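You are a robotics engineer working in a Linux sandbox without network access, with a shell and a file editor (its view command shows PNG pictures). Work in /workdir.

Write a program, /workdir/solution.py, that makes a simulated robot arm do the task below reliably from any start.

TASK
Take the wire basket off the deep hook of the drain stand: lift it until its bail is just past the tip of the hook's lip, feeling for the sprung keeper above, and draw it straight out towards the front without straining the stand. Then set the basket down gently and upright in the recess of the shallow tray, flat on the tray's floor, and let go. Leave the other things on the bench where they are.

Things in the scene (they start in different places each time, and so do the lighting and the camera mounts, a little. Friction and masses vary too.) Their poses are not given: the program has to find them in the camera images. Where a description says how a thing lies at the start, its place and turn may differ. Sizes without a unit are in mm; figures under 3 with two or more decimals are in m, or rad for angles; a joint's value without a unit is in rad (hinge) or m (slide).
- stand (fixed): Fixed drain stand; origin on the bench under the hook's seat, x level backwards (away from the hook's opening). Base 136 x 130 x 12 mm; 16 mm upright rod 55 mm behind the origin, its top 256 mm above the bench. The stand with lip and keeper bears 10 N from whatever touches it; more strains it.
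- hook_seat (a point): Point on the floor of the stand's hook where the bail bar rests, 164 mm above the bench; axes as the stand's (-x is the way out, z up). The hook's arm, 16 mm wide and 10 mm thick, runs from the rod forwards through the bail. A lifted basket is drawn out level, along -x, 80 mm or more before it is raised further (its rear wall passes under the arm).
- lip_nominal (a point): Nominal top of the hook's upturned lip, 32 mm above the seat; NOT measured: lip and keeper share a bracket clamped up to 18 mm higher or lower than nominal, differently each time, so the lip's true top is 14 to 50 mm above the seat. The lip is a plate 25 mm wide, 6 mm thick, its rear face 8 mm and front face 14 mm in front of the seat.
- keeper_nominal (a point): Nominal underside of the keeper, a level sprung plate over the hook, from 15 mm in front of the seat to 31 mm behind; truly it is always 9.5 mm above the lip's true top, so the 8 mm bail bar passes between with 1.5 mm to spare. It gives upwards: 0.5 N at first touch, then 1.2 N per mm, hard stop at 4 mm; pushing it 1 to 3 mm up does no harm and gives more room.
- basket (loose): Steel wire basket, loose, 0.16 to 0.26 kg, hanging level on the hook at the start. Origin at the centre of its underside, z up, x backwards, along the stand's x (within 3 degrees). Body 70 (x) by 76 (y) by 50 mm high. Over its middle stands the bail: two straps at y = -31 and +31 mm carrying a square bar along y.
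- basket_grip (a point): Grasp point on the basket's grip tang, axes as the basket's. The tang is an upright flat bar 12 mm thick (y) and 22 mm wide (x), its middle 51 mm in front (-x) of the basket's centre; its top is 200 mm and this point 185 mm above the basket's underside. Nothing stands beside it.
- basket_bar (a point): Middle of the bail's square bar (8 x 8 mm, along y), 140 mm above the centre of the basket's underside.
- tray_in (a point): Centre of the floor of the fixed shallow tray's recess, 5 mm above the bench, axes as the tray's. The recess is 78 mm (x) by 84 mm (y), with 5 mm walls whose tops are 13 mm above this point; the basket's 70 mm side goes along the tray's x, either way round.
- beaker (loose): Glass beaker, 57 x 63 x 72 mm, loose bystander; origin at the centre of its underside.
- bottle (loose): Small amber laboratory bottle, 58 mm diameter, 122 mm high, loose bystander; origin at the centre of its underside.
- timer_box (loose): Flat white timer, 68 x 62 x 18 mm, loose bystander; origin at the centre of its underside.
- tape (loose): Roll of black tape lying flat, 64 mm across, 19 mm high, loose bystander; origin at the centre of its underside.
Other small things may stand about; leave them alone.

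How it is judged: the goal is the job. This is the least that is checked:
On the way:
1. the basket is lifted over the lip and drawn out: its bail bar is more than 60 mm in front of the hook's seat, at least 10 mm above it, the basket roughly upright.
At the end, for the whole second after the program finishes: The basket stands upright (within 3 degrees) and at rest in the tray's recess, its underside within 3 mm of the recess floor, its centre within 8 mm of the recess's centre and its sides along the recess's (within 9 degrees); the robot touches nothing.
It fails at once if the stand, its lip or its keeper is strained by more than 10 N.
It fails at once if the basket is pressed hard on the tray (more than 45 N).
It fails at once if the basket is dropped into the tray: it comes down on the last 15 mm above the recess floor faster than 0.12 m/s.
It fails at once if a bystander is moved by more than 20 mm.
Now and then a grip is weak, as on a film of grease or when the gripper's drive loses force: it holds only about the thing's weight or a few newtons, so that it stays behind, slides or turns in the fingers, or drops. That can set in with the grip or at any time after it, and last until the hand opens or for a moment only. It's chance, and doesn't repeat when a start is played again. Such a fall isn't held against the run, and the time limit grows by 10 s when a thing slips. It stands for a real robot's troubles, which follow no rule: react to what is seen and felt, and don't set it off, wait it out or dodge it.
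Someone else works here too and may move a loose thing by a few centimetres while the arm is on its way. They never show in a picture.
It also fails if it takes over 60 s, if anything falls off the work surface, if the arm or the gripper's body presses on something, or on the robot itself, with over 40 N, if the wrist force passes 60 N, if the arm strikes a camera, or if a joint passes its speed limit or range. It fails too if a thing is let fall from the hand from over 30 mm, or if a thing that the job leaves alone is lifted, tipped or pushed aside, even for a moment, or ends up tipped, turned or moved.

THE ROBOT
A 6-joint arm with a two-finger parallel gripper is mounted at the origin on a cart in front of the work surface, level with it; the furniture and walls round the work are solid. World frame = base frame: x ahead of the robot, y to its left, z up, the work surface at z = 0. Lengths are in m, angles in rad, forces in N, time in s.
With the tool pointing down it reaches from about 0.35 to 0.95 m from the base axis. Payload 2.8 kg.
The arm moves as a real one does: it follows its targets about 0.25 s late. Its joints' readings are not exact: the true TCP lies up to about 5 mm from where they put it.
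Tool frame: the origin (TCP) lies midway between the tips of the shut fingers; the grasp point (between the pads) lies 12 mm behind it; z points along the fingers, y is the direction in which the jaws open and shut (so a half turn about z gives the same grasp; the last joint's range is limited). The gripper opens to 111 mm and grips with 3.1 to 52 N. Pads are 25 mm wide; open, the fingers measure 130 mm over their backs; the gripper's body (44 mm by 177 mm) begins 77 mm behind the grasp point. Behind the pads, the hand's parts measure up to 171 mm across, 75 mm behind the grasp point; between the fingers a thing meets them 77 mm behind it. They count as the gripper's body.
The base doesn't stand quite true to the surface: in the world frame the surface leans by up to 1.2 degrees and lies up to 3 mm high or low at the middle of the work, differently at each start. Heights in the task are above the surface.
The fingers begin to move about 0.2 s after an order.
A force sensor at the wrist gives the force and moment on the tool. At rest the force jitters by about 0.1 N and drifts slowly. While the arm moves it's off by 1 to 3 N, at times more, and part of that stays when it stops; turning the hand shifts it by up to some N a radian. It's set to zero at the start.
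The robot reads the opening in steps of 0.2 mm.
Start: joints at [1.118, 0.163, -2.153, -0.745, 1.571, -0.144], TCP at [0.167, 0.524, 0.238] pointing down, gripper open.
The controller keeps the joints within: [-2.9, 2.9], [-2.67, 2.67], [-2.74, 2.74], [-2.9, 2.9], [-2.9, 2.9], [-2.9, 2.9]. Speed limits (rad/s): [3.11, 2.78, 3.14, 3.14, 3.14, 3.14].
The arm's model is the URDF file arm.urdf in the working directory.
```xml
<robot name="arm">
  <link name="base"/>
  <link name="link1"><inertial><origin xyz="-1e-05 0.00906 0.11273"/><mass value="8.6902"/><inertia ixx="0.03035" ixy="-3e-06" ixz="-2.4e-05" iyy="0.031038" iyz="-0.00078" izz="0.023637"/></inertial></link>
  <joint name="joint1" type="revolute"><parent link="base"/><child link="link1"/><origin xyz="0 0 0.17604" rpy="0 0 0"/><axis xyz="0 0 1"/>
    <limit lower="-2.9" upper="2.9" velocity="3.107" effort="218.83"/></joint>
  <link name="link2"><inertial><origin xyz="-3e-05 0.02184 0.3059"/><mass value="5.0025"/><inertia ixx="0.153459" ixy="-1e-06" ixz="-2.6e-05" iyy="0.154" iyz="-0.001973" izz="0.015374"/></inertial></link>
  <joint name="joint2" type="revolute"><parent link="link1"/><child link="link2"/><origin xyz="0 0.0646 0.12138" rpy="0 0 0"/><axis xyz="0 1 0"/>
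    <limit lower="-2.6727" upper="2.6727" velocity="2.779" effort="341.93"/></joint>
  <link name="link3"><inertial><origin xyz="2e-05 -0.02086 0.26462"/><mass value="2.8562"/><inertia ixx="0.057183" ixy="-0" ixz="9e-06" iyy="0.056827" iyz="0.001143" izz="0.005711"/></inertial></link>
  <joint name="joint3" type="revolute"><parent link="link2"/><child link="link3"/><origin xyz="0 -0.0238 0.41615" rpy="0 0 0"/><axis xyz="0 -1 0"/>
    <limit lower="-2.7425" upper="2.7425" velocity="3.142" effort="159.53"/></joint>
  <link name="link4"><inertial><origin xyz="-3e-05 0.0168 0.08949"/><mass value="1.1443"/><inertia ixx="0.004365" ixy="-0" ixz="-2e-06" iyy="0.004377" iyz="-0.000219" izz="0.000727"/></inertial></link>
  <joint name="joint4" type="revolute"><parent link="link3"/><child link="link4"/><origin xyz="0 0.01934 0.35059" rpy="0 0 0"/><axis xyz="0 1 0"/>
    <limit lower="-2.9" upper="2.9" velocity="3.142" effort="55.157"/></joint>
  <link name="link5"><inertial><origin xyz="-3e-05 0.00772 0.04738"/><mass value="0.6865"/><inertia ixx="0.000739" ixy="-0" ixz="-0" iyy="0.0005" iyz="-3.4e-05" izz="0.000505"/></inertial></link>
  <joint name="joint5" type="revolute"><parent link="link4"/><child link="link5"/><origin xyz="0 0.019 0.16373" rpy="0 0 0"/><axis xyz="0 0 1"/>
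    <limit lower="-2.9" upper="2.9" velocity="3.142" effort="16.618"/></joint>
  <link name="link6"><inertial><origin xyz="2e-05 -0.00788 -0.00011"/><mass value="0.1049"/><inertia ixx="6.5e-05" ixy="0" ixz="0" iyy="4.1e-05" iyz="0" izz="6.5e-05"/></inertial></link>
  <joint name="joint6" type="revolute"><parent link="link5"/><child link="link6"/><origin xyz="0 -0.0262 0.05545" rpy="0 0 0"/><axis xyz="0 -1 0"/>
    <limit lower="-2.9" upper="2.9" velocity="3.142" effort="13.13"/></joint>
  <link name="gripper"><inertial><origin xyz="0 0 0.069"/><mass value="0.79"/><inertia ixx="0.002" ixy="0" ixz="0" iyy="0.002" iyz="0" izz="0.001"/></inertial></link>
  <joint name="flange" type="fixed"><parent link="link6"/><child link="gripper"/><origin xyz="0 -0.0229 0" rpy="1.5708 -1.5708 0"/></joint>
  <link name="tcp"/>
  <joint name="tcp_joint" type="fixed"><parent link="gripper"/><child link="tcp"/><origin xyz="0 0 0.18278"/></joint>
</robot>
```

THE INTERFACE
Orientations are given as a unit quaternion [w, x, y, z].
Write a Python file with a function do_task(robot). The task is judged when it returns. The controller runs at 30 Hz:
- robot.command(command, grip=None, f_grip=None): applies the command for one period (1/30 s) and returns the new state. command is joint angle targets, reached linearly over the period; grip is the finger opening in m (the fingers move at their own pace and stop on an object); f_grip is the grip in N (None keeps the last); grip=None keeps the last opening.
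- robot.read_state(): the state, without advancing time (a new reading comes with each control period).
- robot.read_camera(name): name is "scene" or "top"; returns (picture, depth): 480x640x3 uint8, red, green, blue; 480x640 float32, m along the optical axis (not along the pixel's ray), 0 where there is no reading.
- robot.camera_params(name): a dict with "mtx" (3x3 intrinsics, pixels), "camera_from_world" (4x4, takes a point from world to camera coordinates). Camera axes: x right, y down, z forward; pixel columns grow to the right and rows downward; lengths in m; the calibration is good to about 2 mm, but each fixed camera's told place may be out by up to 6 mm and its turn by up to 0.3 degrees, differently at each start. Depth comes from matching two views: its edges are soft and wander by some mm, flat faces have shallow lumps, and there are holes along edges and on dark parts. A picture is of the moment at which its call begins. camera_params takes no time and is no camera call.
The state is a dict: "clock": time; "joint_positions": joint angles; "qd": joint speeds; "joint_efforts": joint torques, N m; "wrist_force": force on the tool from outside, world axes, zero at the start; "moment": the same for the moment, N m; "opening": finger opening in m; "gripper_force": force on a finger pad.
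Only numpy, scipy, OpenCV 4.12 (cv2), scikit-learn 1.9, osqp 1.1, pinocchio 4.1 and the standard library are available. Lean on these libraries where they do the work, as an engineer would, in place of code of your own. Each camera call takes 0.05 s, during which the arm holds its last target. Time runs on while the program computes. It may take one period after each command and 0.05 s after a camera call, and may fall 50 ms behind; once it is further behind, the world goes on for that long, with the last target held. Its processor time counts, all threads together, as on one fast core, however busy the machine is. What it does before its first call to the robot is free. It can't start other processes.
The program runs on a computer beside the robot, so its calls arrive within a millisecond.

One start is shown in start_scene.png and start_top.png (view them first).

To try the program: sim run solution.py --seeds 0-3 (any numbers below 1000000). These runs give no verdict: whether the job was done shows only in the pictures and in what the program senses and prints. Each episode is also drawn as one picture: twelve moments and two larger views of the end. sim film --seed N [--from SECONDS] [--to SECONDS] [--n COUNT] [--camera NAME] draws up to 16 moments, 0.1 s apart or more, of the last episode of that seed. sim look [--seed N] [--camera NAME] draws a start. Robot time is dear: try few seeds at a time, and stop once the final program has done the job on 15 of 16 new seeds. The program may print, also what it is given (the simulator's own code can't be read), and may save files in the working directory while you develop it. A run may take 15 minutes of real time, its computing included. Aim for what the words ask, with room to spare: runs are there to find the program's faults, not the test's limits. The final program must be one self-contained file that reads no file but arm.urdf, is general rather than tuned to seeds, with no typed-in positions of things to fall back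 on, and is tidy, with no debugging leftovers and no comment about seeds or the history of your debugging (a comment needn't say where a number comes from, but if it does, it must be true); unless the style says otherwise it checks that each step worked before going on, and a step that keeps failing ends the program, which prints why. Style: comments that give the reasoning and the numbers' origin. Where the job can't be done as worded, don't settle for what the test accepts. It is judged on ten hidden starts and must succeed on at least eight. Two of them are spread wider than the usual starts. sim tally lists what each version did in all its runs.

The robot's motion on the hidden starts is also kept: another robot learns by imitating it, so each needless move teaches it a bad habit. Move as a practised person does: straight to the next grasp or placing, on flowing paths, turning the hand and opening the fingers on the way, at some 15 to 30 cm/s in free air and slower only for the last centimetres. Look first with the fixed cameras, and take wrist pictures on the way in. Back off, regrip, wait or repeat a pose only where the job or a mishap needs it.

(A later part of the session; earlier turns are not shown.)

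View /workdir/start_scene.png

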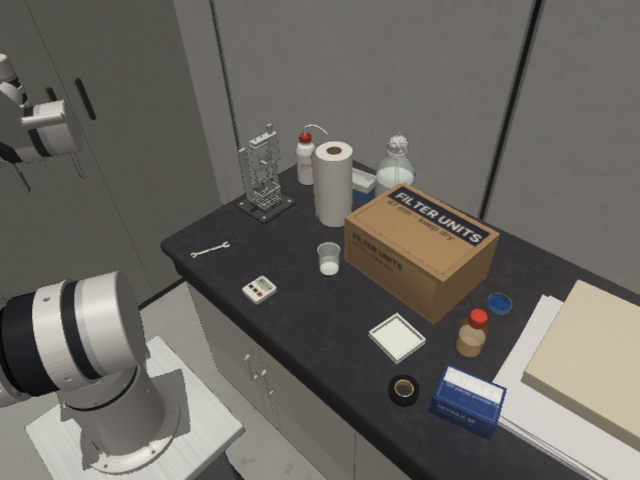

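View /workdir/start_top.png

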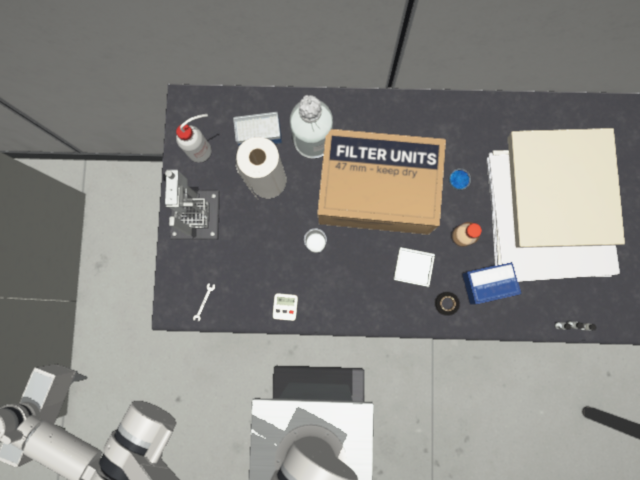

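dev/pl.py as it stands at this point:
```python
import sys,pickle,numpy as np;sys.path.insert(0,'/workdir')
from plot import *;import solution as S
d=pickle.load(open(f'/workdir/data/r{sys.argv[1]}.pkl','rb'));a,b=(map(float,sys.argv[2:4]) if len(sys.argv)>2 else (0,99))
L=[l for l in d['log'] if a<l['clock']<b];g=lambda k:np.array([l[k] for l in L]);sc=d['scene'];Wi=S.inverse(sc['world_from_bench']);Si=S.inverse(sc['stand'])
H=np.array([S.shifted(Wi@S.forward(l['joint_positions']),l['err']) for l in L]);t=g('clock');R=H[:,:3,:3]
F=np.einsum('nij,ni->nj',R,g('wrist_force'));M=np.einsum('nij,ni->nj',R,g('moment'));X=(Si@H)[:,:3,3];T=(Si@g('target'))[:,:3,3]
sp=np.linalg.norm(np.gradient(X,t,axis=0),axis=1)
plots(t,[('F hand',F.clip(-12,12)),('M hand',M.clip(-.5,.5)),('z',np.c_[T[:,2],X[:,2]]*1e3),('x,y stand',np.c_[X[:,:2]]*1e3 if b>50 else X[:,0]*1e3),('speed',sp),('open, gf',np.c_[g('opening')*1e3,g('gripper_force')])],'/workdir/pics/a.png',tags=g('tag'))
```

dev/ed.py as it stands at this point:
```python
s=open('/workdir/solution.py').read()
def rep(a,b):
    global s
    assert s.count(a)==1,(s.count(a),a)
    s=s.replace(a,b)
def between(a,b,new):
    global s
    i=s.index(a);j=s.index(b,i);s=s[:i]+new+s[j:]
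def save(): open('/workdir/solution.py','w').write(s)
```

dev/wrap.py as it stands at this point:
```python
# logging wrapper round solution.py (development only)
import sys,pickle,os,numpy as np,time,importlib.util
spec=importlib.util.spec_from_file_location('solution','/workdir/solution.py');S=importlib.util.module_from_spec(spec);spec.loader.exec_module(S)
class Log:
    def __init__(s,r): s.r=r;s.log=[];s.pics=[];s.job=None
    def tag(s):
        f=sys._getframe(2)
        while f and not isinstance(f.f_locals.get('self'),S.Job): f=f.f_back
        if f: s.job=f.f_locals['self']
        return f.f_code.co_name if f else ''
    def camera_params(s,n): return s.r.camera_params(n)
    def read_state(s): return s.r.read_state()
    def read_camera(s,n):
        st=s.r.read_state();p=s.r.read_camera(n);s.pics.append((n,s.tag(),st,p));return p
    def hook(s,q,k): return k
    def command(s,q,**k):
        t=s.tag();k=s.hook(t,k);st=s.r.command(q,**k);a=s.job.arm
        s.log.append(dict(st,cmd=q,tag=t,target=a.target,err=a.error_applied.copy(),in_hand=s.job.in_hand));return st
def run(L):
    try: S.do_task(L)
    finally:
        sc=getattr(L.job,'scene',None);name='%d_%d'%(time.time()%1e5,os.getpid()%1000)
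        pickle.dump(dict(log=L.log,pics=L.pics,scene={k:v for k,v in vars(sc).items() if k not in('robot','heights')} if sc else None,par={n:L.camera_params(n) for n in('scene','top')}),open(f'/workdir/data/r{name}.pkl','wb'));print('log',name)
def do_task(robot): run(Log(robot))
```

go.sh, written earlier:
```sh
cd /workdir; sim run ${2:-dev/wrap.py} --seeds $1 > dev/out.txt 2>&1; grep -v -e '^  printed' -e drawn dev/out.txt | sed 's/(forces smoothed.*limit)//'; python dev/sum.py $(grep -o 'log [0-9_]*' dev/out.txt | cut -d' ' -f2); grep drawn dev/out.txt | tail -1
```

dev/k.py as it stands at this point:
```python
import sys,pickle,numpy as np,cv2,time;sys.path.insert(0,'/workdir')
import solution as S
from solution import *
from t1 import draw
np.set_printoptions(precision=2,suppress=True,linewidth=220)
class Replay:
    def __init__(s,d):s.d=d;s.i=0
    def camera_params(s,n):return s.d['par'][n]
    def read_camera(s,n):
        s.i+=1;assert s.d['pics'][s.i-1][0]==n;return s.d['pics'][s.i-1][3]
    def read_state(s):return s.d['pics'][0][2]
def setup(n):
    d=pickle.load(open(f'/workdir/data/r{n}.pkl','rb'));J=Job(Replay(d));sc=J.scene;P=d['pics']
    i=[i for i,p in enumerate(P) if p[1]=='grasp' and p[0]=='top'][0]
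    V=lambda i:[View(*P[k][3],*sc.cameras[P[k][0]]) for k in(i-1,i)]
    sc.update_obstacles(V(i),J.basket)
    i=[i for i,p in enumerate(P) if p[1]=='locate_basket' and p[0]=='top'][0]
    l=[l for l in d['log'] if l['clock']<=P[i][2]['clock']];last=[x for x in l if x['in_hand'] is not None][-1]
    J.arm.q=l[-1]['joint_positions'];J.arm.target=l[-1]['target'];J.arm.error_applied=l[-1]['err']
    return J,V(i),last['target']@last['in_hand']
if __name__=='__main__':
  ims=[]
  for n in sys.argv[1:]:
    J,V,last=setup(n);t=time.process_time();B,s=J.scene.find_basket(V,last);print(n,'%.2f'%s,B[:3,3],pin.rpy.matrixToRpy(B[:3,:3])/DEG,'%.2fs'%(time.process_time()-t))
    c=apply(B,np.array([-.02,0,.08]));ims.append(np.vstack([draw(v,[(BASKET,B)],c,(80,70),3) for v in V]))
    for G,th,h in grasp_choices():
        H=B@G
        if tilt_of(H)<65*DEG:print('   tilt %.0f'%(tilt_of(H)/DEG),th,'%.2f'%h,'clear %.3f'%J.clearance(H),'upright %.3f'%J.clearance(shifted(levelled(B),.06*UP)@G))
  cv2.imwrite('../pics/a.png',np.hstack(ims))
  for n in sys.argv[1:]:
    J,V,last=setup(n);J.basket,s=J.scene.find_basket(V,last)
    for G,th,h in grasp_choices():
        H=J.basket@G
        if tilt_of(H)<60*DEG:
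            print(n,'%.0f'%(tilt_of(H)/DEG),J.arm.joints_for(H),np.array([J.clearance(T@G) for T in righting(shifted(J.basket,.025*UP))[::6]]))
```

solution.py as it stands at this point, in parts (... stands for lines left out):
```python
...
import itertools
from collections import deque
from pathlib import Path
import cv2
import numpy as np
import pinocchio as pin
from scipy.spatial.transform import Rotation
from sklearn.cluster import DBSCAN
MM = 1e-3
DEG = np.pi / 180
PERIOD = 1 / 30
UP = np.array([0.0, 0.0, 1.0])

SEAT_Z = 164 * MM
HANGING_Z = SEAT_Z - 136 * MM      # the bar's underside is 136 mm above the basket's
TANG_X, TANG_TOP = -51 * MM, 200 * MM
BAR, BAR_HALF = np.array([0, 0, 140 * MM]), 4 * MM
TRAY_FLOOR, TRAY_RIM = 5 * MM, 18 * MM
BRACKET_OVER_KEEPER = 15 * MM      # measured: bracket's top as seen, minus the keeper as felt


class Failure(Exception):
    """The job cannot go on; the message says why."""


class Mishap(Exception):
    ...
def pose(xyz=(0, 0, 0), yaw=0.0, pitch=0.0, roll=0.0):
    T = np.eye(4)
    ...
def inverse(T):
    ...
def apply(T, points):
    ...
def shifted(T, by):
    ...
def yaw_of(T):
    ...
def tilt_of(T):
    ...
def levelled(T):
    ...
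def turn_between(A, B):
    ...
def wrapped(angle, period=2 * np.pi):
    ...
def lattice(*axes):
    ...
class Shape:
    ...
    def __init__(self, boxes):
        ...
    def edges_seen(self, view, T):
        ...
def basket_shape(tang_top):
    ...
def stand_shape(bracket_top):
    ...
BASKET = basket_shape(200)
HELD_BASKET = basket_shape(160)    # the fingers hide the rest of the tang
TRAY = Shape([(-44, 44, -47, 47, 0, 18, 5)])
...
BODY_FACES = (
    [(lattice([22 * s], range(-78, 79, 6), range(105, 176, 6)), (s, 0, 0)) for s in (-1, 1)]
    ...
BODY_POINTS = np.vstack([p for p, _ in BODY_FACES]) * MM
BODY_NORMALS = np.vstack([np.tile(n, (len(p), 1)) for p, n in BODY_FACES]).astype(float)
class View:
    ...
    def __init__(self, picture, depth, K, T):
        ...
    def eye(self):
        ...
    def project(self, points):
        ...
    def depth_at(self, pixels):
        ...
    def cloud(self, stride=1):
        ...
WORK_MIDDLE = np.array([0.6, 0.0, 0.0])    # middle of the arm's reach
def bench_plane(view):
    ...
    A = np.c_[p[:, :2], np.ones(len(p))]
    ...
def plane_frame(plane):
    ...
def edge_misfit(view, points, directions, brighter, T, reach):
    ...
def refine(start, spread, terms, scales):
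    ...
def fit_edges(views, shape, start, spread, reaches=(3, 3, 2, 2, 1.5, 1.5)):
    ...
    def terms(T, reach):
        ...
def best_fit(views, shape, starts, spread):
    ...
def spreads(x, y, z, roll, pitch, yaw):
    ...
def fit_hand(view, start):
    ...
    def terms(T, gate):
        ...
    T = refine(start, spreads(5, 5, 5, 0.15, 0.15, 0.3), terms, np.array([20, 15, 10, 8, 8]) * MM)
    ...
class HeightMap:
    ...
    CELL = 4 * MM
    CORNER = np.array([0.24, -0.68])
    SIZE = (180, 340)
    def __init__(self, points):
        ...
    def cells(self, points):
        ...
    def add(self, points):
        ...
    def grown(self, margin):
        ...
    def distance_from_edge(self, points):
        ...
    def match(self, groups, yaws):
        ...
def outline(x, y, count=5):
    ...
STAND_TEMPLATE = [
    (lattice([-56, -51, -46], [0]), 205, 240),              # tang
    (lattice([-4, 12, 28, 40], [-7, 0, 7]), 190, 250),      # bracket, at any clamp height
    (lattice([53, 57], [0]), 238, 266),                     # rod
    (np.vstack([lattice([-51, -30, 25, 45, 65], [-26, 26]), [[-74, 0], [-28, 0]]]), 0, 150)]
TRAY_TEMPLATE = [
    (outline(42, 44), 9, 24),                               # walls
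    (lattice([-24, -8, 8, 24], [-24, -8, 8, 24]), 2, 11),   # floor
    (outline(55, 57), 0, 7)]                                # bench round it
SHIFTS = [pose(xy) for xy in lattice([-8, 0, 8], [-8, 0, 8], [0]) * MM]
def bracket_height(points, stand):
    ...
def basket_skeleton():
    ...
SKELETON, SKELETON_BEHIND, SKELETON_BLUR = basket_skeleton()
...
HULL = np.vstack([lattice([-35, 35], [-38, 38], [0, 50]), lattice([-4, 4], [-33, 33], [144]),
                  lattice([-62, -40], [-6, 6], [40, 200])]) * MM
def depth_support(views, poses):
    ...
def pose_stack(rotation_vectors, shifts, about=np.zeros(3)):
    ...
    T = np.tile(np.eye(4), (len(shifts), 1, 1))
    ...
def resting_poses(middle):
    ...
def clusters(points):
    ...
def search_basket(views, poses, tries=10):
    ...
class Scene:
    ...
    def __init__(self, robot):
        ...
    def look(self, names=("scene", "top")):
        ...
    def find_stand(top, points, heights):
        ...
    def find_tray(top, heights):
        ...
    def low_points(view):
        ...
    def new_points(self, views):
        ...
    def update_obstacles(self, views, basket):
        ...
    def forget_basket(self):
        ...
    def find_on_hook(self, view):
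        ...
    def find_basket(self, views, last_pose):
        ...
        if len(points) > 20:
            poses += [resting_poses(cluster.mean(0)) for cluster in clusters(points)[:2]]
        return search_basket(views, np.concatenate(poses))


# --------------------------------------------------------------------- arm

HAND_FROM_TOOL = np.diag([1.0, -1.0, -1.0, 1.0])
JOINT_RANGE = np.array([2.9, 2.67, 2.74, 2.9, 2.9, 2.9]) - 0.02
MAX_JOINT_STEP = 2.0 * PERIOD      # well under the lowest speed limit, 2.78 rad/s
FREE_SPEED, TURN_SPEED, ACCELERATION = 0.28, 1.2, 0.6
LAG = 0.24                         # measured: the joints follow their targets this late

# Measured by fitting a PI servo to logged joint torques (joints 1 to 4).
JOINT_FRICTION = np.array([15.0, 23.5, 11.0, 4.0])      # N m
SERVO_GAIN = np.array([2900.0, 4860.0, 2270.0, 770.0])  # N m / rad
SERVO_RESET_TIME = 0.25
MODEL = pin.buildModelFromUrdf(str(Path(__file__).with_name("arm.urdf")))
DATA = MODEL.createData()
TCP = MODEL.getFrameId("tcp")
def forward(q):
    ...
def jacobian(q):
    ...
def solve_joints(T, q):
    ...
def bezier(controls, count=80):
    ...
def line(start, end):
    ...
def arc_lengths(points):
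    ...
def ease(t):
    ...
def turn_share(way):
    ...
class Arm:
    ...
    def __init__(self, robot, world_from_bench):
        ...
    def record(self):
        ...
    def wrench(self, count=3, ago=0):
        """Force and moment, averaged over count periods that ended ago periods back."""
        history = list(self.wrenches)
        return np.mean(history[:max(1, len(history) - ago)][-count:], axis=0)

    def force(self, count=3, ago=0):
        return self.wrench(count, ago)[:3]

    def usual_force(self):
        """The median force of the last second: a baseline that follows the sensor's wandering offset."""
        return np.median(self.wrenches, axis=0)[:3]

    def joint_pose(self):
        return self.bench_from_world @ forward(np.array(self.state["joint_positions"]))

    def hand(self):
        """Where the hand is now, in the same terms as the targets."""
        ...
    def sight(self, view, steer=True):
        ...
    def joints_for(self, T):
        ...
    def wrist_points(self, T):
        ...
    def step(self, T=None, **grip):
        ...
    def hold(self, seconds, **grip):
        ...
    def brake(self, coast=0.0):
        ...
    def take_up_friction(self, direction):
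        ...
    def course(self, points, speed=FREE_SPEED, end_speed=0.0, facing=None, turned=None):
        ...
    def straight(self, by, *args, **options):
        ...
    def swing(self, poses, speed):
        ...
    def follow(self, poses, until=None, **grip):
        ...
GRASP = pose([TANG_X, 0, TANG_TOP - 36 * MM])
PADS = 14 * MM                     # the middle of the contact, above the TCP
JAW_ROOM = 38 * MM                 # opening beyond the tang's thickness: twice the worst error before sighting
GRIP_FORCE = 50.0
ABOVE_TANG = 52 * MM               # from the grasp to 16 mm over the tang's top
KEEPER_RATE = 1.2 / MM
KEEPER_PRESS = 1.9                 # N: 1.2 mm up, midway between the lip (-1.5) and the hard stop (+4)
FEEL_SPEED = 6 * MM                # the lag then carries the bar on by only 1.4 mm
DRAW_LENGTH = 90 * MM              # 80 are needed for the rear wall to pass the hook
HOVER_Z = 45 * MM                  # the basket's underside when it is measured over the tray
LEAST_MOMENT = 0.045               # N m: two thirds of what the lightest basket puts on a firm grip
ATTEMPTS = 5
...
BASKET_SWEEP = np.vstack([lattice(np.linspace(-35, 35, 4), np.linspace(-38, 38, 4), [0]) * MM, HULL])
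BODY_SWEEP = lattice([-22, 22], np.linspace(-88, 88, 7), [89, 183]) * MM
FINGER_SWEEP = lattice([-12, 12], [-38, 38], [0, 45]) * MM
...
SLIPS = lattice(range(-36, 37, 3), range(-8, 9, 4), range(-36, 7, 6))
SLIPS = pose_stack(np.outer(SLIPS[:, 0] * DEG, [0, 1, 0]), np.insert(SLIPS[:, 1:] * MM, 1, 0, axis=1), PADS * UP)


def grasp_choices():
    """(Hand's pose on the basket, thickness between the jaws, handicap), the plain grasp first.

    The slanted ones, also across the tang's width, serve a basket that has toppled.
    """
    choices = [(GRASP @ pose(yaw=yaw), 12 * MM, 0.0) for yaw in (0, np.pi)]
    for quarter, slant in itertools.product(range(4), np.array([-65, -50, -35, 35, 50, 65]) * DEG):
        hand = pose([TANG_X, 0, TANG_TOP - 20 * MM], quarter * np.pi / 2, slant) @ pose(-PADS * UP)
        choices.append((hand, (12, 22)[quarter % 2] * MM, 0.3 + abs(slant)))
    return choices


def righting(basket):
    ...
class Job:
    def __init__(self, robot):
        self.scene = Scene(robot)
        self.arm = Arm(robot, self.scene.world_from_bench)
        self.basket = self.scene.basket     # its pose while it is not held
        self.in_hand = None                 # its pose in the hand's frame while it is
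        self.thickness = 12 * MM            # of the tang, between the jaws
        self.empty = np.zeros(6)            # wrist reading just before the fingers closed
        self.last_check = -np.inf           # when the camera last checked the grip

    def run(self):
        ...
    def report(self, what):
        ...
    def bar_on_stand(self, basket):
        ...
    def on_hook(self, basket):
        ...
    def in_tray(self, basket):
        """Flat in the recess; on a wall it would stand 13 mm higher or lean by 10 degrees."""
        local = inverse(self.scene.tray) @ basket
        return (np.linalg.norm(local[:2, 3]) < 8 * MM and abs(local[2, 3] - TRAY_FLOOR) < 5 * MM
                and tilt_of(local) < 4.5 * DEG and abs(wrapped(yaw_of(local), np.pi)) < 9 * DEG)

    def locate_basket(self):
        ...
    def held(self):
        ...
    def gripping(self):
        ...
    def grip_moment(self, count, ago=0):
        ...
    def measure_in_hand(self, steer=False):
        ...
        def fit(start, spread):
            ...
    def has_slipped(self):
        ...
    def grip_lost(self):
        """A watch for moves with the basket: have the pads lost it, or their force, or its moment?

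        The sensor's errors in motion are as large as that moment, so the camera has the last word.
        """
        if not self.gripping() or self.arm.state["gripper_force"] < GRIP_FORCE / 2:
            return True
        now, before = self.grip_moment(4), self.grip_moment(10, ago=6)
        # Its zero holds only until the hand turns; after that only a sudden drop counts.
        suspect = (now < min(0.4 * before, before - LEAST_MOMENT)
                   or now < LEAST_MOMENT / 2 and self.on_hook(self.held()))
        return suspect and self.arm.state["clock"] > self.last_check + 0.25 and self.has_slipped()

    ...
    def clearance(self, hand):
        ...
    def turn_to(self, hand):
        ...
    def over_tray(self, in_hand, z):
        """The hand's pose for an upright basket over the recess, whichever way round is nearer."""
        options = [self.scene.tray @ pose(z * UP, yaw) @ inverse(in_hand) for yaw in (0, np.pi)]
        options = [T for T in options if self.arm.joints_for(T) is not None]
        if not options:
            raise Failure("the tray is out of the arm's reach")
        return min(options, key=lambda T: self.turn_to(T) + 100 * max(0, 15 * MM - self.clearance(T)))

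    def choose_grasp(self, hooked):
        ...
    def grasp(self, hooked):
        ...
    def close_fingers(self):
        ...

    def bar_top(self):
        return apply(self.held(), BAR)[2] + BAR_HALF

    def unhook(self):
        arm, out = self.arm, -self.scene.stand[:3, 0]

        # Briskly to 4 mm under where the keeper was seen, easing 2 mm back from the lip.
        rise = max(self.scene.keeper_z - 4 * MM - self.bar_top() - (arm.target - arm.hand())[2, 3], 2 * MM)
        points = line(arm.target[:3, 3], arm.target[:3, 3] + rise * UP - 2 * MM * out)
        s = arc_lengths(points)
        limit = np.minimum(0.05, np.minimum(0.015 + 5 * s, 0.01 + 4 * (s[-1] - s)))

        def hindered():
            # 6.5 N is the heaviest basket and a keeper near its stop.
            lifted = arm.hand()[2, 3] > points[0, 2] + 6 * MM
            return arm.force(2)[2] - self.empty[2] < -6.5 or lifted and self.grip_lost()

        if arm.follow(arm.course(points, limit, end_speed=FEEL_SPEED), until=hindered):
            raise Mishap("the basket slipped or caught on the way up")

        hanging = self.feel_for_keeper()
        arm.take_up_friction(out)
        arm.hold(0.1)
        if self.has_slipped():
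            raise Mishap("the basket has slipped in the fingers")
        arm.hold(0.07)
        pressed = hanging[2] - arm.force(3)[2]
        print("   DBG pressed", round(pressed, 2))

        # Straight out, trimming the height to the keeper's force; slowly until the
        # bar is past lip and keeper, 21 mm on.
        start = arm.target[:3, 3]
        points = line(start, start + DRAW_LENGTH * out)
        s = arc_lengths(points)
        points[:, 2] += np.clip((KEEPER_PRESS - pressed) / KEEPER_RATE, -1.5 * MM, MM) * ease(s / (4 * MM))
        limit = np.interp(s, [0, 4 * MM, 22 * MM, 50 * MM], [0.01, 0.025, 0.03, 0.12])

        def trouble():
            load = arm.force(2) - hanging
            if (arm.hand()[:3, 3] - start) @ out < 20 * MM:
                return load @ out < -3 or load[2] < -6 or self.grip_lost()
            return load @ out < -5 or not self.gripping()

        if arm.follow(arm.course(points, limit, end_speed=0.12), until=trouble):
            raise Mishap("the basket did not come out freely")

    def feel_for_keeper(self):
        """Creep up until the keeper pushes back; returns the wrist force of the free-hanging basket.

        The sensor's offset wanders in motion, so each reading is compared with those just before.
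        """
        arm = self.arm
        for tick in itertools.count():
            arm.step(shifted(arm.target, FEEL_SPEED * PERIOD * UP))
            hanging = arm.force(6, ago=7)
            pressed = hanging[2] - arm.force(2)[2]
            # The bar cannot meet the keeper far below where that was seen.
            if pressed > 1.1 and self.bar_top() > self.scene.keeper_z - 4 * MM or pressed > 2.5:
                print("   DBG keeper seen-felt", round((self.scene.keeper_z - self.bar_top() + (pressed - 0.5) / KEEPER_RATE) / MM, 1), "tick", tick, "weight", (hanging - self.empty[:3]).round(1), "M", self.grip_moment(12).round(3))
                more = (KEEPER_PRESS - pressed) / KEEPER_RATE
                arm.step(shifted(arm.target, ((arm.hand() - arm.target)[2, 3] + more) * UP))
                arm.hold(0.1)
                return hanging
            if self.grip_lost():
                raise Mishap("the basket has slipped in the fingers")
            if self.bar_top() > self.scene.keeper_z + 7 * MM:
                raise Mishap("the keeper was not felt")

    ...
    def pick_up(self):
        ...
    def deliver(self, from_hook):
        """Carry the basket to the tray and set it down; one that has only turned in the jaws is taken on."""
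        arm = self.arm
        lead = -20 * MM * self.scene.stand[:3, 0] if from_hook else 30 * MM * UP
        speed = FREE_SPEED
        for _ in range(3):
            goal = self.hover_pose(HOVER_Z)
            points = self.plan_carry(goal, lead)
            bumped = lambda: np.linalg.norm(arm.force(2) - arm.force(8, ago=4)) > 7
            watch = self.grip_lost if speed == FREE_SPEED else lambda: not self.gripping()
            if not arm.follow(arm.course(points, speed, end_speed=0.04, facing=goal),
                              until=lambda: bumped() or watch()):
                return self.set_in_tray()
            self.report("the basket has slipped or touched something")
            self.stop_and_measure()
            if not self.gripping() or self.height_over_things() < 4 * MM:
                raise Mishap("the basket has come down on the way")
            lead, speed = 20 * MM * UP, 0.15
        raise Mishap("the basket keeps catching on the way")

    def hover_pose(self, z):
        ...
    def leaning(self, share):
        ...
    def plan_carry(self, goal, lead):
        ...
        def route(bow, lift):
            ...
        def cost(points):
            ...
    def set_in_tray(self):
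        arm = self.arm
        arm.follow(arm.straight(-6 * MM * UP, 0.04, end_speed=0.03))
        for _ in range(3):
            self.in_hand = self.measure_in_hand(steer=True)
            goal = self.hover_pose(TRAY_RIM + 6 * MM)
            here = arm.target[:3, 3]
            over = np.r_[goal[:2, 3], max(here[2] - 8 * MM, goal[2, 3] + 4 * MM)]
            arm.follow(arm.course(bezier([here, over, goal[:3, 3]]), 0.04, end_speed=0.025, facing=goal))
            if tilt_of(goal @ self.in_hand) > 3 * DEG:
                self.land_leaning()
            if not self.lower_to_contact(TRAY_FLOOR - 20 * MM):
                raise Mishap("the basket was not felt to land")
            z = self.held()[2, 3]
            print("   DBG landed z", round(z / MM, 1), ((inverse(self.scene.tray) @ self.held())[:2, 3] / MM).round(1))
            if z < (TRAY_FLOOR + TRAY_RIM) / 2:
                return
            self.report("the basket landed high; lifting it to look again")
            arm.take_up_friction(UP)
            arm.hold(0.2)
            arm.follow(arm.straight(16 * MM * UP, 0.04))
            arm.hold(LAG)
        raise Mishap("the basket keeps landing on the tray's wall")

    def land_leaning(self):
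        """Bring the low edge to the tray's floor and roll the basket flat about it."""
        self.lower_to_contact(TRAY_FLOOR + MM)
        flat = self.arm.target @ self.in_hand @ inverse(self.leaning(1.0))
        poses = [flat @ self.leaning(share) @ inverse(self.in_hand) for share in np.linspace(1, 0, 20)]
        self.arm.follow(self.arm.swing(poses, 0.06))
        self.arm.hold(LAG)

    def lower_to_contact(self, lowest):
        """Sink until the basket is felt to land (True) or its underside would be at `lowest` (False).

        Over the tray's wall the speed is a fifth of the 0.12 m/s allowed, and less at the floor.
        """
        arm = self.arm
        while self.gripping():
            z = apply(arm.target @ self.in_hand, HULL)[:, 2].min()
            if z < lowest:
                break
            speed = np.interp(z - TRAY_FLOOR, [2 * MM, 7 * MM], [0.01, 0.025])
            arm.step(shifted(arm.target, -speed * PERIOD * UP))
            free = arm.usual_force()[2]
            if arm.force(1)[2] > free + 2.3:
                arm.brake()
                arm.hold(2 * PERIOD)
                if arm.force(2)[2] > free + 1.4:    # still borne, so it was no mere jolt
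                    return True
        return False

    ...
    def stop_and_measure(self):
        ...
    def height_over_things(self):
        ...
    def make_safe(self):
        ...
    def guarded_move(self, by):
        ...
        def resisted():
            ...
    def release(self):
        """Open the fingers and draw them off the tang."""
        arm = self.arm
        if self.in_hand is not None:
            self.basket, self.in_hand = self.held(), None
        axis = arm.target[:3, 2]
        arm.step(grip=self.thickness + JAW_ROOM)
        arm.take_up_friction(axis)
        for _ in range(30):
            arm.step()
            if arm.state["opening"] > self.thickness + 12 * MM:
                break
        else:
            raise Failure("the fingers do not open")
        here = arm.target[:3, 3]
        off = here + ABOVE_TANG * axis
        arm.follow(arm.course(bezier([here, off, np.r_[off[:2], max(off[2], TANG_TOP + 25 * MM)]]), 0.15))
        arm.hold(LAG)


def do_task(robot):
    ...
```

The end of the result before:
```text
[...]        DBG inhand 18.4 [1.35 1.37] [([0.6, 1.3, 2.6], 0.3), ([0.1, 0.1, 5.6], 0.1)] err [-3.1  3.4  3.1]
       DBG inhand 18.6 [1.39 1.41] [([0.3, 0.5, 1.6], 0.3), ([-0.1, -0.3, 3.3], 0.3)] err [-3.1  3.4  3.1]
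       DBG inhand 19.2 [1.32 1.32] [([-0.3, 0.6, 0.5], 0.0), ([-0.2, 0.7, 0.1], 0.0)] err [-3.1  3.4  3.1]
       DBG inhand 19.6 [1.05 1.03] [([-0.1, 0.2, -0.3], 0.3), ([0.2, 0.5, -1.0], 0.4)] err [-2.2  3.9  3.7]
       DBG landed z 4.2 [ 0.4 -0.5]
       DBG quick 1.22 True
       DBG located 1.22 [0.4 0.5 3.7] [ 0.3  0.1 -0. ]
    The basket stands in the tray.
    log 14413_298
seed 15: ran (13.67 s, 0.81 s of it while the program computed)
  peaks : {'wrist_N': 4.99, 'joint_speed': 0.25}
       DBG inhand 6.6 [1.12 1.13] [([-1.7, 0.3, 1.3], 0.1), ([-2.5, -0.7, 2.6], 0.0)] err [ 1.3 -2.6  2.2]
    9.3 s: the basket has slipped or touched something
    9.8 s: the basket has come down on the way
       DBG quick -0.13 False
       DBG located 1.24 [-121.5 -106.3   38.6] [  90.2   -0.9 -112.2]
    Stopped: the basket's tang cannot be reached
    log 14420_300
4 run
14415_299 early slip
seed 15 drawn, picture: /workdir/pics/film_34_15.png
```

```bash
cd /workdir/dev; sed -i "s/if p\[1\]=='locate_basket' and p\[0\]=='top'\]\[0\]/if p[1]=='locate_basket' and p[0]=='top'][-1]/" k.py; python pl.py 14415_299 3.5 12.5; cp ../pics/a.png ../pics/b.png; python k.py 14415_299 14420_300
```

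View /workdir/pics/a.png

View /workdir/pics/b.png

```text
14415_299 1.33 [ 0.4  -0.11  0.04] [ 90.5   -0.48 -47.77] 0.74s
   tilt 55 0.022 0.91 clear -inf upright 0.256
   tilt 41 0.022 1.17 clear -inf upright 0.257
   tilt 26 0.022 1.43 clear -inf upright 0.259
   tilt 26 0.022 1.43 clear -inf upright 0.259
   tilt 41 0.022 1.17 clear -inf upright 0.257
   tilt 55 0.022 0.91 clear -inf upright 0.256
14420_300 1.24 [ 0.36 -0.13  0.04] [  90.24   -0.87 -115.32] 0.89s
   tilt 55 0.022 0.91 clear -inf upright 0.256
   tilt 40 0.022 1.17 clear -inf upright 0.256
   tilt 25 0.022 1.43 clear -inf upright 0.257
   tilt 25 0.022 1.43 clear -inf upright -inf
   tilt 40 0.022 1.17 clear -inf upright -inf
   tilt 55 0.022 0.91 clear -inf upright -inf
14415_299 55 None [-inf -inf -inf -inf -inf  0.2  0.2]
14415_299 41 None [-inf -inf -inf -inf 0.19 0.2  0.2 ]
14415_299 26 None [-inf -inf -inf -inf 0.19 0.2  0.2 ]
14415_299 26 None [-inf -inf -inf -inf 0.19 0.2  0.2 ]
14415_299 41 None [-inf -inf -inf -inf 0.19 0.2  0.2 ]
14415_299 55 None [-inf -inf -inf -inf -inf  0.2  0.2]
14420_300 55 None [-inf -inf -inf -inf -inf  0.2  0.2]
14420_300 40 None [-inf -inf -inf -inf 0.19 0.2  0.2 ]
14420_300 25 None [-inf -inf -inf 0.17 0.19 0.2  0.2 ]
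14420_300 25 None [-inf -inf -inf -inf -inf -inf -inf]
14420_300 40 None [-inf -inf -inf -inf -inf -inf -inf]
14420_300 55 None [-inf -inf -inf -inf -inf -inf -inf]
```

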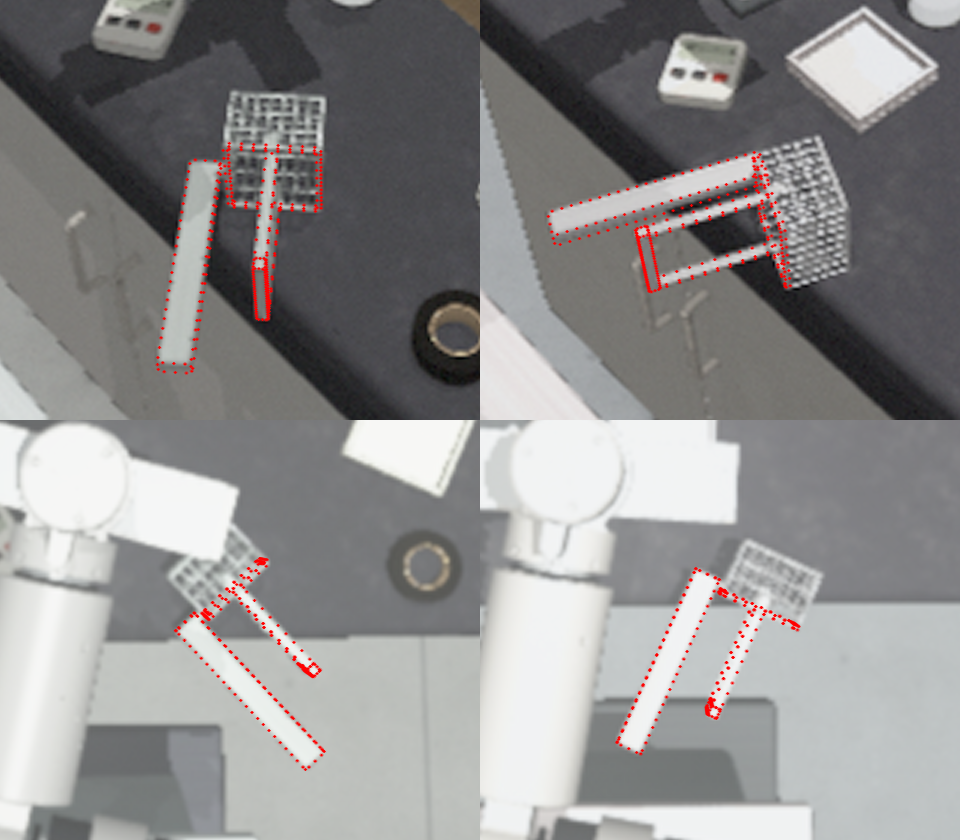

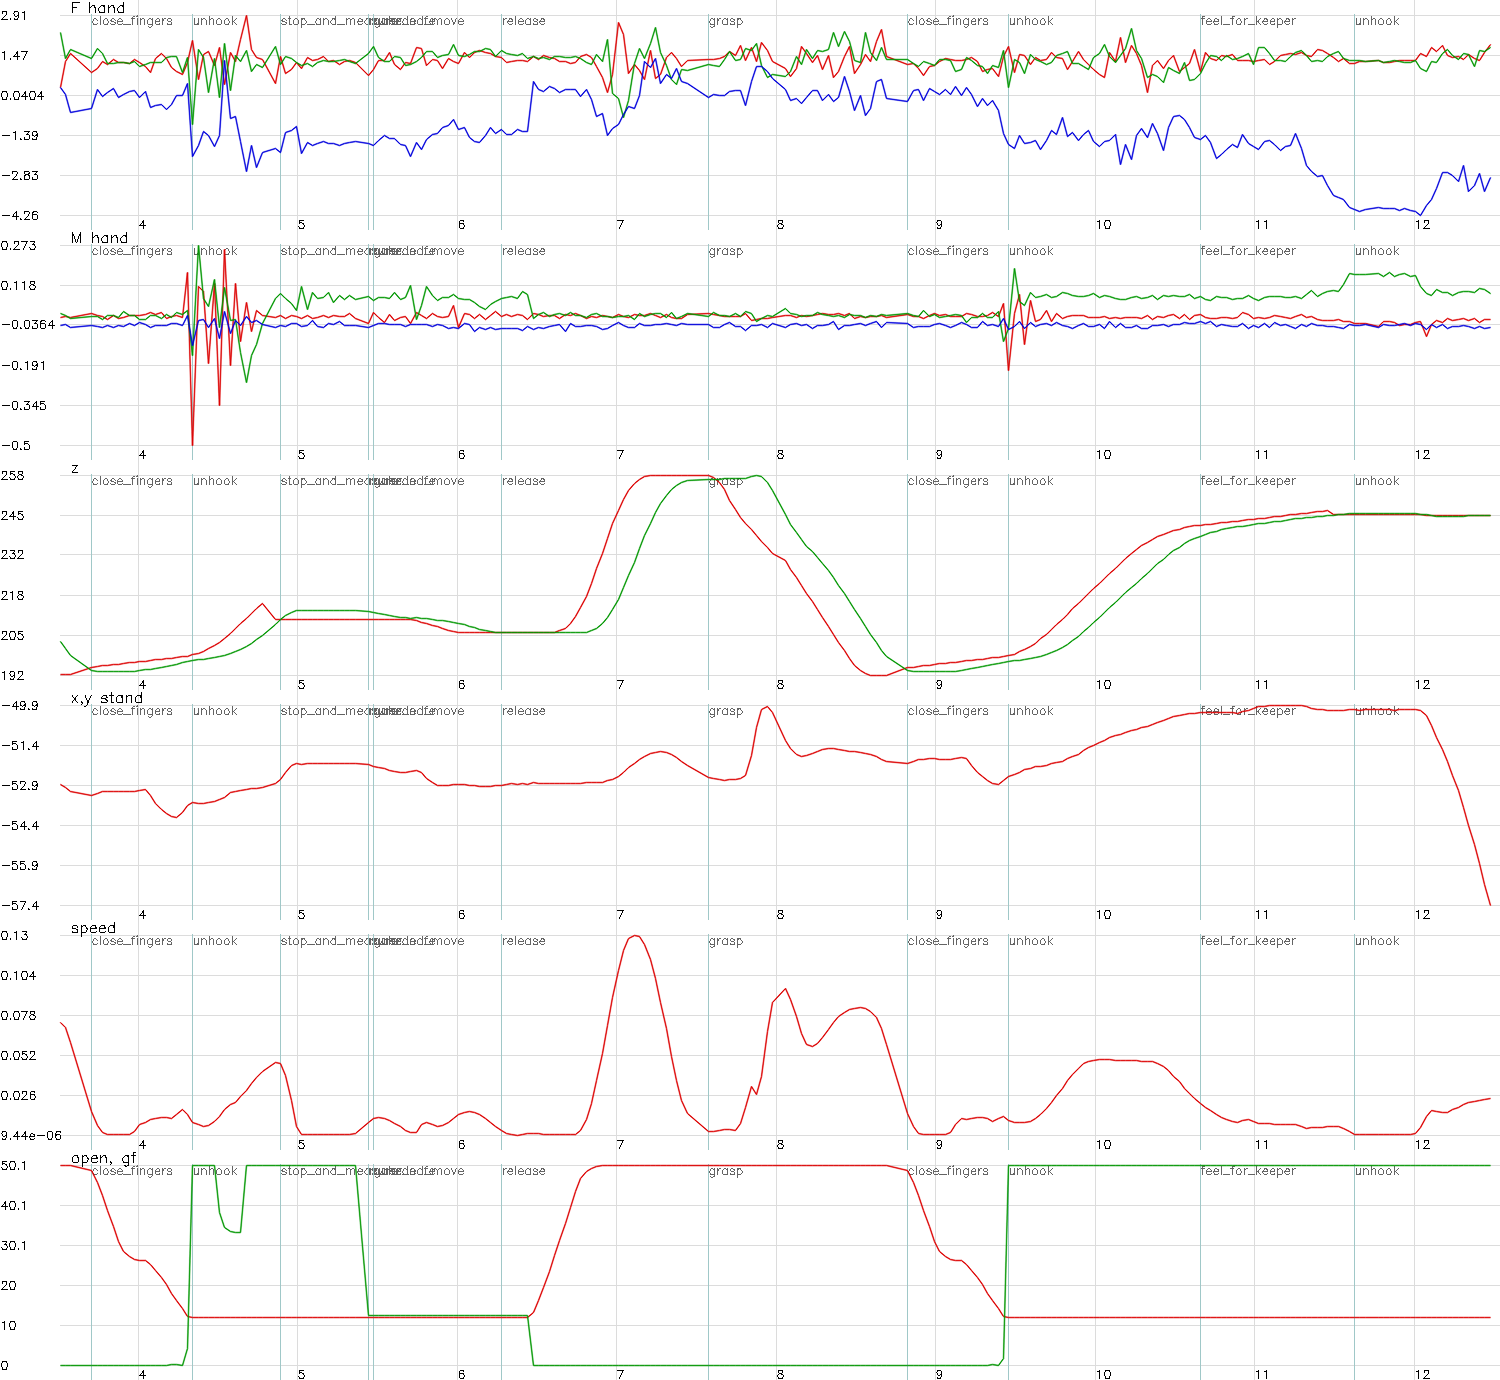

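```bash
cd /workdir/dev; python - <<'E'
from ed import *
rep("BRACKET_OVER_KEEPER = 15 * MM      #","BRACKET_OVER_KEEPER = 15.5 * MM    #")
between('    The slanted ones, also','    return choices','''    The slanted ones, also across the tang's width, serve a basket that has toppled; the
    low ones serve when its tang points at the arm's base and the top is too near to reach.
    """
    choices = [(GRASP @ pose(yaw=yaw), 12 * MM, 0.0) for yaw in (0, np.pi)]
    for z, quarter, slant in itertools.product((180, 130, 85), range(4), (-80, -65, -50, -35, 35, 50, 65, 80)):
        across_width = quarter % 2 == 1
        if z == 180 or across_width and abs(slant) > 50:    # else the hand would foul tang or bail
            hand = pose([TANG_X, 0, z * MM], quarter * np.pi / 2, slant * DEG) @ pose(-PADS * UP)
            choices.append((hand, (22 if across_width else 12) * MM, 0.3 + 1.3 * abs(slant) * DEG + (z < 180)))
''')
rep('''        suspect = (now < min(0.4 * before, before - LEAST_MOMENT)
''','''        suspect = (before > LEAST_MOMENT and now < min(0.4 * before, before - LEAST_MOMENT)
''')
rep("# Briskly to 4 mm under","# Briskly to 5 mm under")
rep("self.scene.keeper_z - 4 * MM - self.bar_top() - (arm","self.scene.keeper_z - 5 * MM - self.bar_top() - (arm")
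between('        hanging = self.feel_for_keeper()','        # Straight out, trimming','''        # Only a push that lasts once the hand is at rest proves that the bar is over the lip.
        for _ in range(4):
            hanging = self.feel_for_keeper()
            arm.take_up_friction(out)
            arm.hold(0.1)
            if self.has_slipped():
                raise Mishap("the basket has slipped in the fingers")
            arm.hold(0.07)
            pressed = hanging[2] - arm.force(3)[2]
            print("   DBG pressed", round(pressed, 2))
            if pressed > 1.1:
                break
            arm.take_up_friction(UP)
        else:
            raise Mishap("the keeper was not felt for certain")

''')
rep("KEEPER_RATE, -1.5 * MM, MM) * ease","KEEPER_RATE, -2 * MM, MM) * ease")
rep("np.interp(s, [0, 4 * MM, 22 * MM, 50 * MM], [0.01, 0.025, 0.03, 0.12])","np.interp(s, np.array([0, 3, 10, 22, 50]) * MM, [0.01, 0.018, 0.02, 0.04, 0.12])")
between('        The sensor\'s offset wanders in motion, so each','                print("   DBG keeper','''        The sensor's offset wanders in motion, so each reading is compared with those just before.
        """
        arm = self.arm
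        for tick in itertools.count():
            arm.step(shifted(arm.target, FEEL_SPEED * PERIOD * UP))
            hanging = arm.usual_force(20)
            pressed = hanging[2] - arm.force(2)[2]
            # The keeper is seen to within 3 mm (measured); far below that, a light push is noise.
            if pressed > (1.1 if self.bar_top() > self.scene.keeper_z - 5 * MM else 2.2):
''')
rep('''    def usual_force(self):
        """The median force of the last second: a baseline that follows the sensor's wandering offset."""
        return np.median(self.wrenches, axis=0)[:3]
''','''    def usual(self, count):
        """The median wrench of the last count periods: a baseline that follows the sensor's offset."""
        return np.median(list(self.wrenches)[-count:], axis=0)
''')
rep("arm.usual_force(20)","arm.usual(20)[:3]")
rep("arm.usual_force()[2]","arm.usual(30)[2]")
rep('''[2 * MM, 7 * MM], [0.01, 0.025])''','''[2 * MM, 9 * MM], [0.008, 0.025])''')
rep('''                arm.brake()
                arm.hold(2 * PERIOD)''','''                arm.brake(coast=-0.3)    # a little beyond, which stops the hand sooner
                arm.hold(2 * PERIOD)''')
rep('''            self.report("the basket landed high; lifting it to look again")
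''','''            self.report("the basket landed on the tray's wall; moving it off that side")
            self.aim -= 3 * MM * self.side_of_contact()
''')
rep('''        for _ in range(3):
            self.in_hand = self.measure_in_hand(steer=True)''','''        for _ in range(4):
            self.in_hand = self.measure_in_hand(steer=True)''')
rep('''    def land_leaning(self):''','''    def side_of_contact(self):
        """The level direction from the basket's middle to where the wrist says it is borne."""
        arm, basket = self.arm, self.held()
        load = arm.wrench(2) - arm.usual(30)
        force, moment = load[:3], load[3:]
        # The sensor's moment is about the flange; follow the force's line down to the underside.
        on_line = apply(arm.hand(), FLANGE) + np.cross(force, moment) / (force @ force)
        side = on_line + force * (basket[2, 3] - on_line[2]) / force[2] - basket[:3, 3]
        print("   DBG side", (self.scene.tray[:3, :3].T @ side / MM).round(), force.round(1))
        return side / np.linalg.norm(side)

    def land_leaning(self):''')
rep("HAND_FROM_TOOL = np.diag([1.0, -1.0, -1.0, 1.0])\n","HAND_FROM_TOOL = np.diag([1.0, -1.0, -1.0, 1.0])\nFLANGE = 182.8 * MM * UP           # in the hand's frame, from arm.urdf\n")
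rep('''        self.last_check = -np.inf ''','''        self.aim = np.zeros(3)              # correction to the tray's place, learnt by touch
        self.last_check = -np.inf ''')
rep("options = [self.scene.tray @ pose(z * UP, yaw) @ inverse(in_hand) for yaw in (0, np.pi)]","tray = shifted(self.scene.tray, self.aim)\n        options = [tray @ pose(z * UP, yaw) @ inverse(in_hand) for yaw in (0, np.pi)]")
rep('''        off = here + ABOVE_TANG * axis
''','''        depth = (apply(self.basket, np.array([TANG_X, 0, TANG_TOP])) - here) @ axis
        off = here + np.clip(depth + 18 * MM, 2 * MM, 70 * MM) * axis
''')
rep('''np.linalg.norm(local[:2, 3]) < 8 * MM and''','''np.linalg.norm(local[:2, 3]) < 8 * MM and''')
rep("local = inverse(self.scene.tray) @ basket\n        return (np","local = inverse(shifted(self.scene.tray, self.aim)) @ basket\n        return (np")
save()
E
cat > tray_err.py <<'E'
# development only: spoils the tray's place, to exercise the correction by touch
import sys;sys.path.insert(0,'/workdir/dev')
from wrap import *
init=S.Scene.__init__
def bad(self,r):
    init(self,r);a=np.random.default_rng().uniform(0,6.28);e=.0075*np.array([np.cos(a),np.sin(a),0]);print('tray error',e.round(4));self.tray=self.tray@S.pose(e)
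S.Scene.__init__=bad
E
f(){ echo "$2" > /workdir/dev/fault.json; echo "=== $2"; bash /workdir/dev/go.sh $1 dev/fault.py | grep -v -e 'hand err' ; }
f 13 '["deliver",0.8,0,0.55]'; bash go.sh 16-18 dev/tray_err.py
```

```text
=== ["deliver",0.8,0,0.55]
seed 13: ran (14.08 s, 0.95 s of it while the program computed)
  peaks : {'wrist_N': 3.38, 'joint_speed': 0.2}
       DBG keeper seen-felt 0.7 tick 31 weight [ 0.1  0.3 -1.5] M 0.099
       DBG inhand 6.8 [1.05 1.08] [([0.0, -0.2, -1.2], -0.0), ([0.6, 0.5, -2.3], 0.1)] err [-1.2  0.1  4. ]
       DBG pressed 1.98
    9.6 s: the basket has slipped or touched something
    10.1 s: the basket has come down on the way
       DBG quick -0.37 False
       DBG located 1.35 [ 198.6 -164.1   39.9] [  90.5    0.3 -178. ]
    Stopped: the basket's tang cannot be reached
    log 14518_436
1 run
14518_436 close: up push 0.2 side 1.7 | keeper+draw: down 1.8 side 0.9 | land 2.2 T 11.9 pics 10
seed 13 drawn, picture: /workdir/pics/film_35_13.png
seed 16: ran (16.46 s, 0.14 s of it while the program computed)
  peaks : {'wrist_N': 20.87, 'joint_speed': 0.23}
    tray error [-0.0007 -0.0075  0.    ]
       DBG hand err [3.1 4.1 3.5] support [0.6] 0.6
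       DBG keeper seen-felt 0.9 tick 31 weight [-0.1  0.1 -2.4] M 0.128
       DBG inhand 6.0 [1.02 1.07] [([0.8, -0.2, -0.4], 0.2), ([1.0, 0.3, -1.6], 0.2)] err [3.1 4.1 3.5]
       DBG pressed 2.2
       DBG inhand 10.0 [1.16 1.16] [([0.7, 0.3, 0.9], 0.3), ([0.1, 0.4, 0.7], 0.6)] err [2.4 3.7 1.3]
       DBG landed z 16.9 [-3.2  0.2]
    11.1 s: the basket landed on the tray's wall; moving it off that side
       DBG side [ 37. -46.   0.] [-3.2 -0.6 18.8]
       DBG inhand 12.0 [1.14 1.15] [([0.1, -0.0, 0.1], -0.1), ([-0.2, 0.6, -1.0], 0.3)] err [2.1 3.6 1.5]
       DBG landed z 4.6 [-3.   2.4]
       DBG quick 1.29 True
       DBG located 1.29 [-2.9  2.9  4.5] [-1.000e-01  2.000e-01  1.791e+02]
    The basket stands in the tray.
    log 14543_473
seed 17: ran (20.22 s, 0.16 s of it while the program computed)
  peaks : {'wrist_N': 23.62, 'joint_speed': 0.22}
    tray error [-0.0012 -0.0074  0.    ]
       DBG hand err [-1.   2.3 -1.2] support [0.6] 0.6
       DBG keeper seen-felt 0.6 tick 32 weight [-0.3  0.3 -2.3] M 0.123
       DBG inhand 6.6 [1.08 1.07] [([-0.3, 0.0, -0.7], 0.3), ([-1.4, 0.6, -1.9], 1.2)] err [-1.   2.3 -1.2]
       DBG pressed 2.08
       DBG inhand 9.8 [1.39 1.39] [([-0.1, -0.2, -0.9], 0.0), ([-0.2, 0.0, -1.4], 0.1)] err [-1.   2.3 -1.2]
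       DBG inhand 10.0 [1.29 1.29] [([0.1, -0.2, -0.4], 0.3), ([0.1, -0.2, -0.5], 0.4)] err [-0.5  2.9 -1.5]
       DBG landed z 17.2 [-3.8  0.5]
    11.1 s: the basket landed on the tray's wall; moving it off that side
       DBG side [ 40. -24.   0.] [-3.7  1.  23. ]
       DBG inhand 12.0 [1.2 1.2] [([0.1, -0.4, -0.9], -0.0), ([0.4, 0.2, -2.0], -0.0)] err [ 0.2  3.7 -1.2]
       DBG landed z 16.4 [-6.3  2. ]
    13.0 s: the basket landed on the tray's wall; moving it off that side
       DBG side [ 20. -29.   0.] [-2.5  0.8 19.2]
       DBG inhand 13.9 [1.18 1.18] [([-0.0, -0.0, -0.2], -0.0), ([-0.1, -0.2, -0.0], -0.0)] err [-0.6  3.  -0.1]
       DBG landed z 16.6 [-7.3  4.5]
    14.9 s: the basket landed on the tray's wall; moving it off that side
       DBG side [-17.   4.  -0.] [-2.6  1.6 15.1]
       DBG inhand 15.8 [1.2  1.22] [([0.5, -0.0, 0.0], -0.3), ([0.8, 0.5, -0.8], -0.3)] err [ 0.1  3.  -0.5]
       DBG landed z 4.4 [-2.7  4.1]
       DBG quick 1.24 True
       DBG located 1.24 [-2.5  4.4  4.2] [-3.000e-01  1.000e-01  1.795e+02]
    The basket stands in the tray.
    log 14543_472
seed 18: ran (37.57 s, 1.47 s of it while the program computed)
  peaks : {'wrist_N': 36.43, 'joint_speed': 0.34}
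    tray error [ 0.0061 -0.0044  0.    ]
       DBG hand err [ 3.  -1.8  0.5] support [0.65] 0.65
       DBG keeper seen-felt -1.0 tick 39 weight [ 0.1  0.1 -2.5] M 0.102
       DBG inhand 6.5 [0.84 0.85] [([-0.5, -0.1, -0.5], 0.4), ([-0.5, 0.2, -1.7], 0.5)] err [ 3.  -1.8  0.5]
       DBG pressed 1.49
       DBG inhand 10.7 [0.69 0.76] [([-0.2, -0.3, -0.6], 0.3), ([-2.5, -0.8, 2.2], 0.3)] err [ 2.3 -2.6 -2. ]
       DBG landed z 16.5 [ 2.6 -3. ]
    11.8 s: the basket landed on the tray's wall; moving it off that side
       DBG side [-20. -25.  -0.] [-3.1  2.1 20.1]
       DBG inhand 12.7 [0.66 0.78] [([0.1, -0.8, -1.3], 0.1), ([-3.8, -0.7, 3.6], 0.2)] err [ 1.8 -1.5 -0.9]
       DBG landed z 16.2 [ 4.1 -0.5]
    13.7 s: the basket landed on the tray's wall; moving it off that side
       DBG side [-14. -16.  -0.] [-3.1  1.5 19.6]
       DBG inhand 14.6 [0.71 0.77] [([1.0, -0.5, -0.5], 0.2), ([-4.3, -0.2, 5.7], 0.3)] err [ 1.6 -1.5 -1.5]
       DBG landed z 14.5 [5.5 3. ]
    15.6 s: the basket landed on the tray's wall; moving it off that side
       DBG side [15. 23.  0.] [-2.2 -0.1 12.4]
       DBG inhand 16.5 [0.74 0.84] [([-0.2, 0.5, 0.4], -0.1), ([-4.5, -0.3, 5.7], -0.1)] err [ 1.7 -2.7 -1.6]
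       DBG landed z 14.7 [4.  0.4]
    17.5 s: the basket landed on the tray's wall; moving it off that side
       DBG side [10.  1.  0.] [-2.5  0.9 14. ]
    18.4 s: the basket keeps landing on the tray's wall
       DBG inhand 18.9 [0.7  0.79] [([-0.1, -0.4, -0.7], -0.1), ([-5.3, -0.1, 5.5], -0.0)] err [ 1.7 -2.7 -1.6]
       DBG quick -0.03 False
       DBG located 1.09 [ 1.2  1.2 11.8] [  0.2 -11.1  -2.1]
       DBG hand err [ 2.  -2.6 -0.9] support [0.46] 0.59
       DBG inhand 28.1 [0.71 0.76] [([0.6, -0.8, -1.3], -0.0), ([-3.4, -0.8, 4.5], -0.1)] err [ 2.  -2.6 -0.9]
    28.3 s: the basket has slipped or touched something
       DBG inhand 28.8 [0.43 0.63] [([-0.1, -0.5, -1.0], -0.6), ([-13.7, -1.0, -6.4], 5.1)] err [ 2.  -2.6 -0.9]
       DBG inhand 29.4 [0.8  0.84] [([0.6, -1.1, -1.3], -0.3), ([-1.8, -1.1, 1.5], -0.3)] err [ 1.7 -1.6 -1.7]
       DBG landed z 16.7 [0.9 0.4]
    30.4 s: the basket landed on the tray's wall; moving it off that side
       DBG side [38. 15.  0.] [-2.7  0.1 12.3]
       DBG inhand 31.3 [0.82 0.86] [([-0.2, 0.2, -0.2], -0.1), ([-4.7, -0.7, 5.0], -0.1)] err [ 1.9 -2.3 -1.1]
       DBG landed z 18.1 [-1.2 -2.5]
    32.2 s: the basket landed on the tray's wall; moving it off that side
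       DBG side [ -3. -26.  -0.] [-11.5   5.2  30.7]
       DBG inhand 33.1 [0.78 0.81] [([0.5, -0.4, -0.5], 0.0), ([-0.3, -0.5, 0.1], 0.1)] err [ 1.4 -2.  -0.9]
       DBG landed z 5.0 [-2.1  2.7]
       DBG quick 0.98 True
       DBG located 0.98 [-1.7  2.7  4.7] [-0.2 -0.2  0. ]
    The basket stands in the tray.
    log 14573_474
3 run
14543_473 close: up push 0.5 side 1.0 | keeper+draw: down 2.3 side 1.1 | land 23.1 T 15.1 pics 11
14543_472 close: up push 0.1 side 1.1 | keeper+draw: down 2.9 side 1.1 | land 26.2 T 18.9 pics 14
14573_474 close: up push 0.4 side 1.9 | keeper+draw: down 2.3 side 1.3 | land 36.4 T 36.2 pics 26
seed 18 drawn, picture: /workdir/pics/film_38_18.png
```

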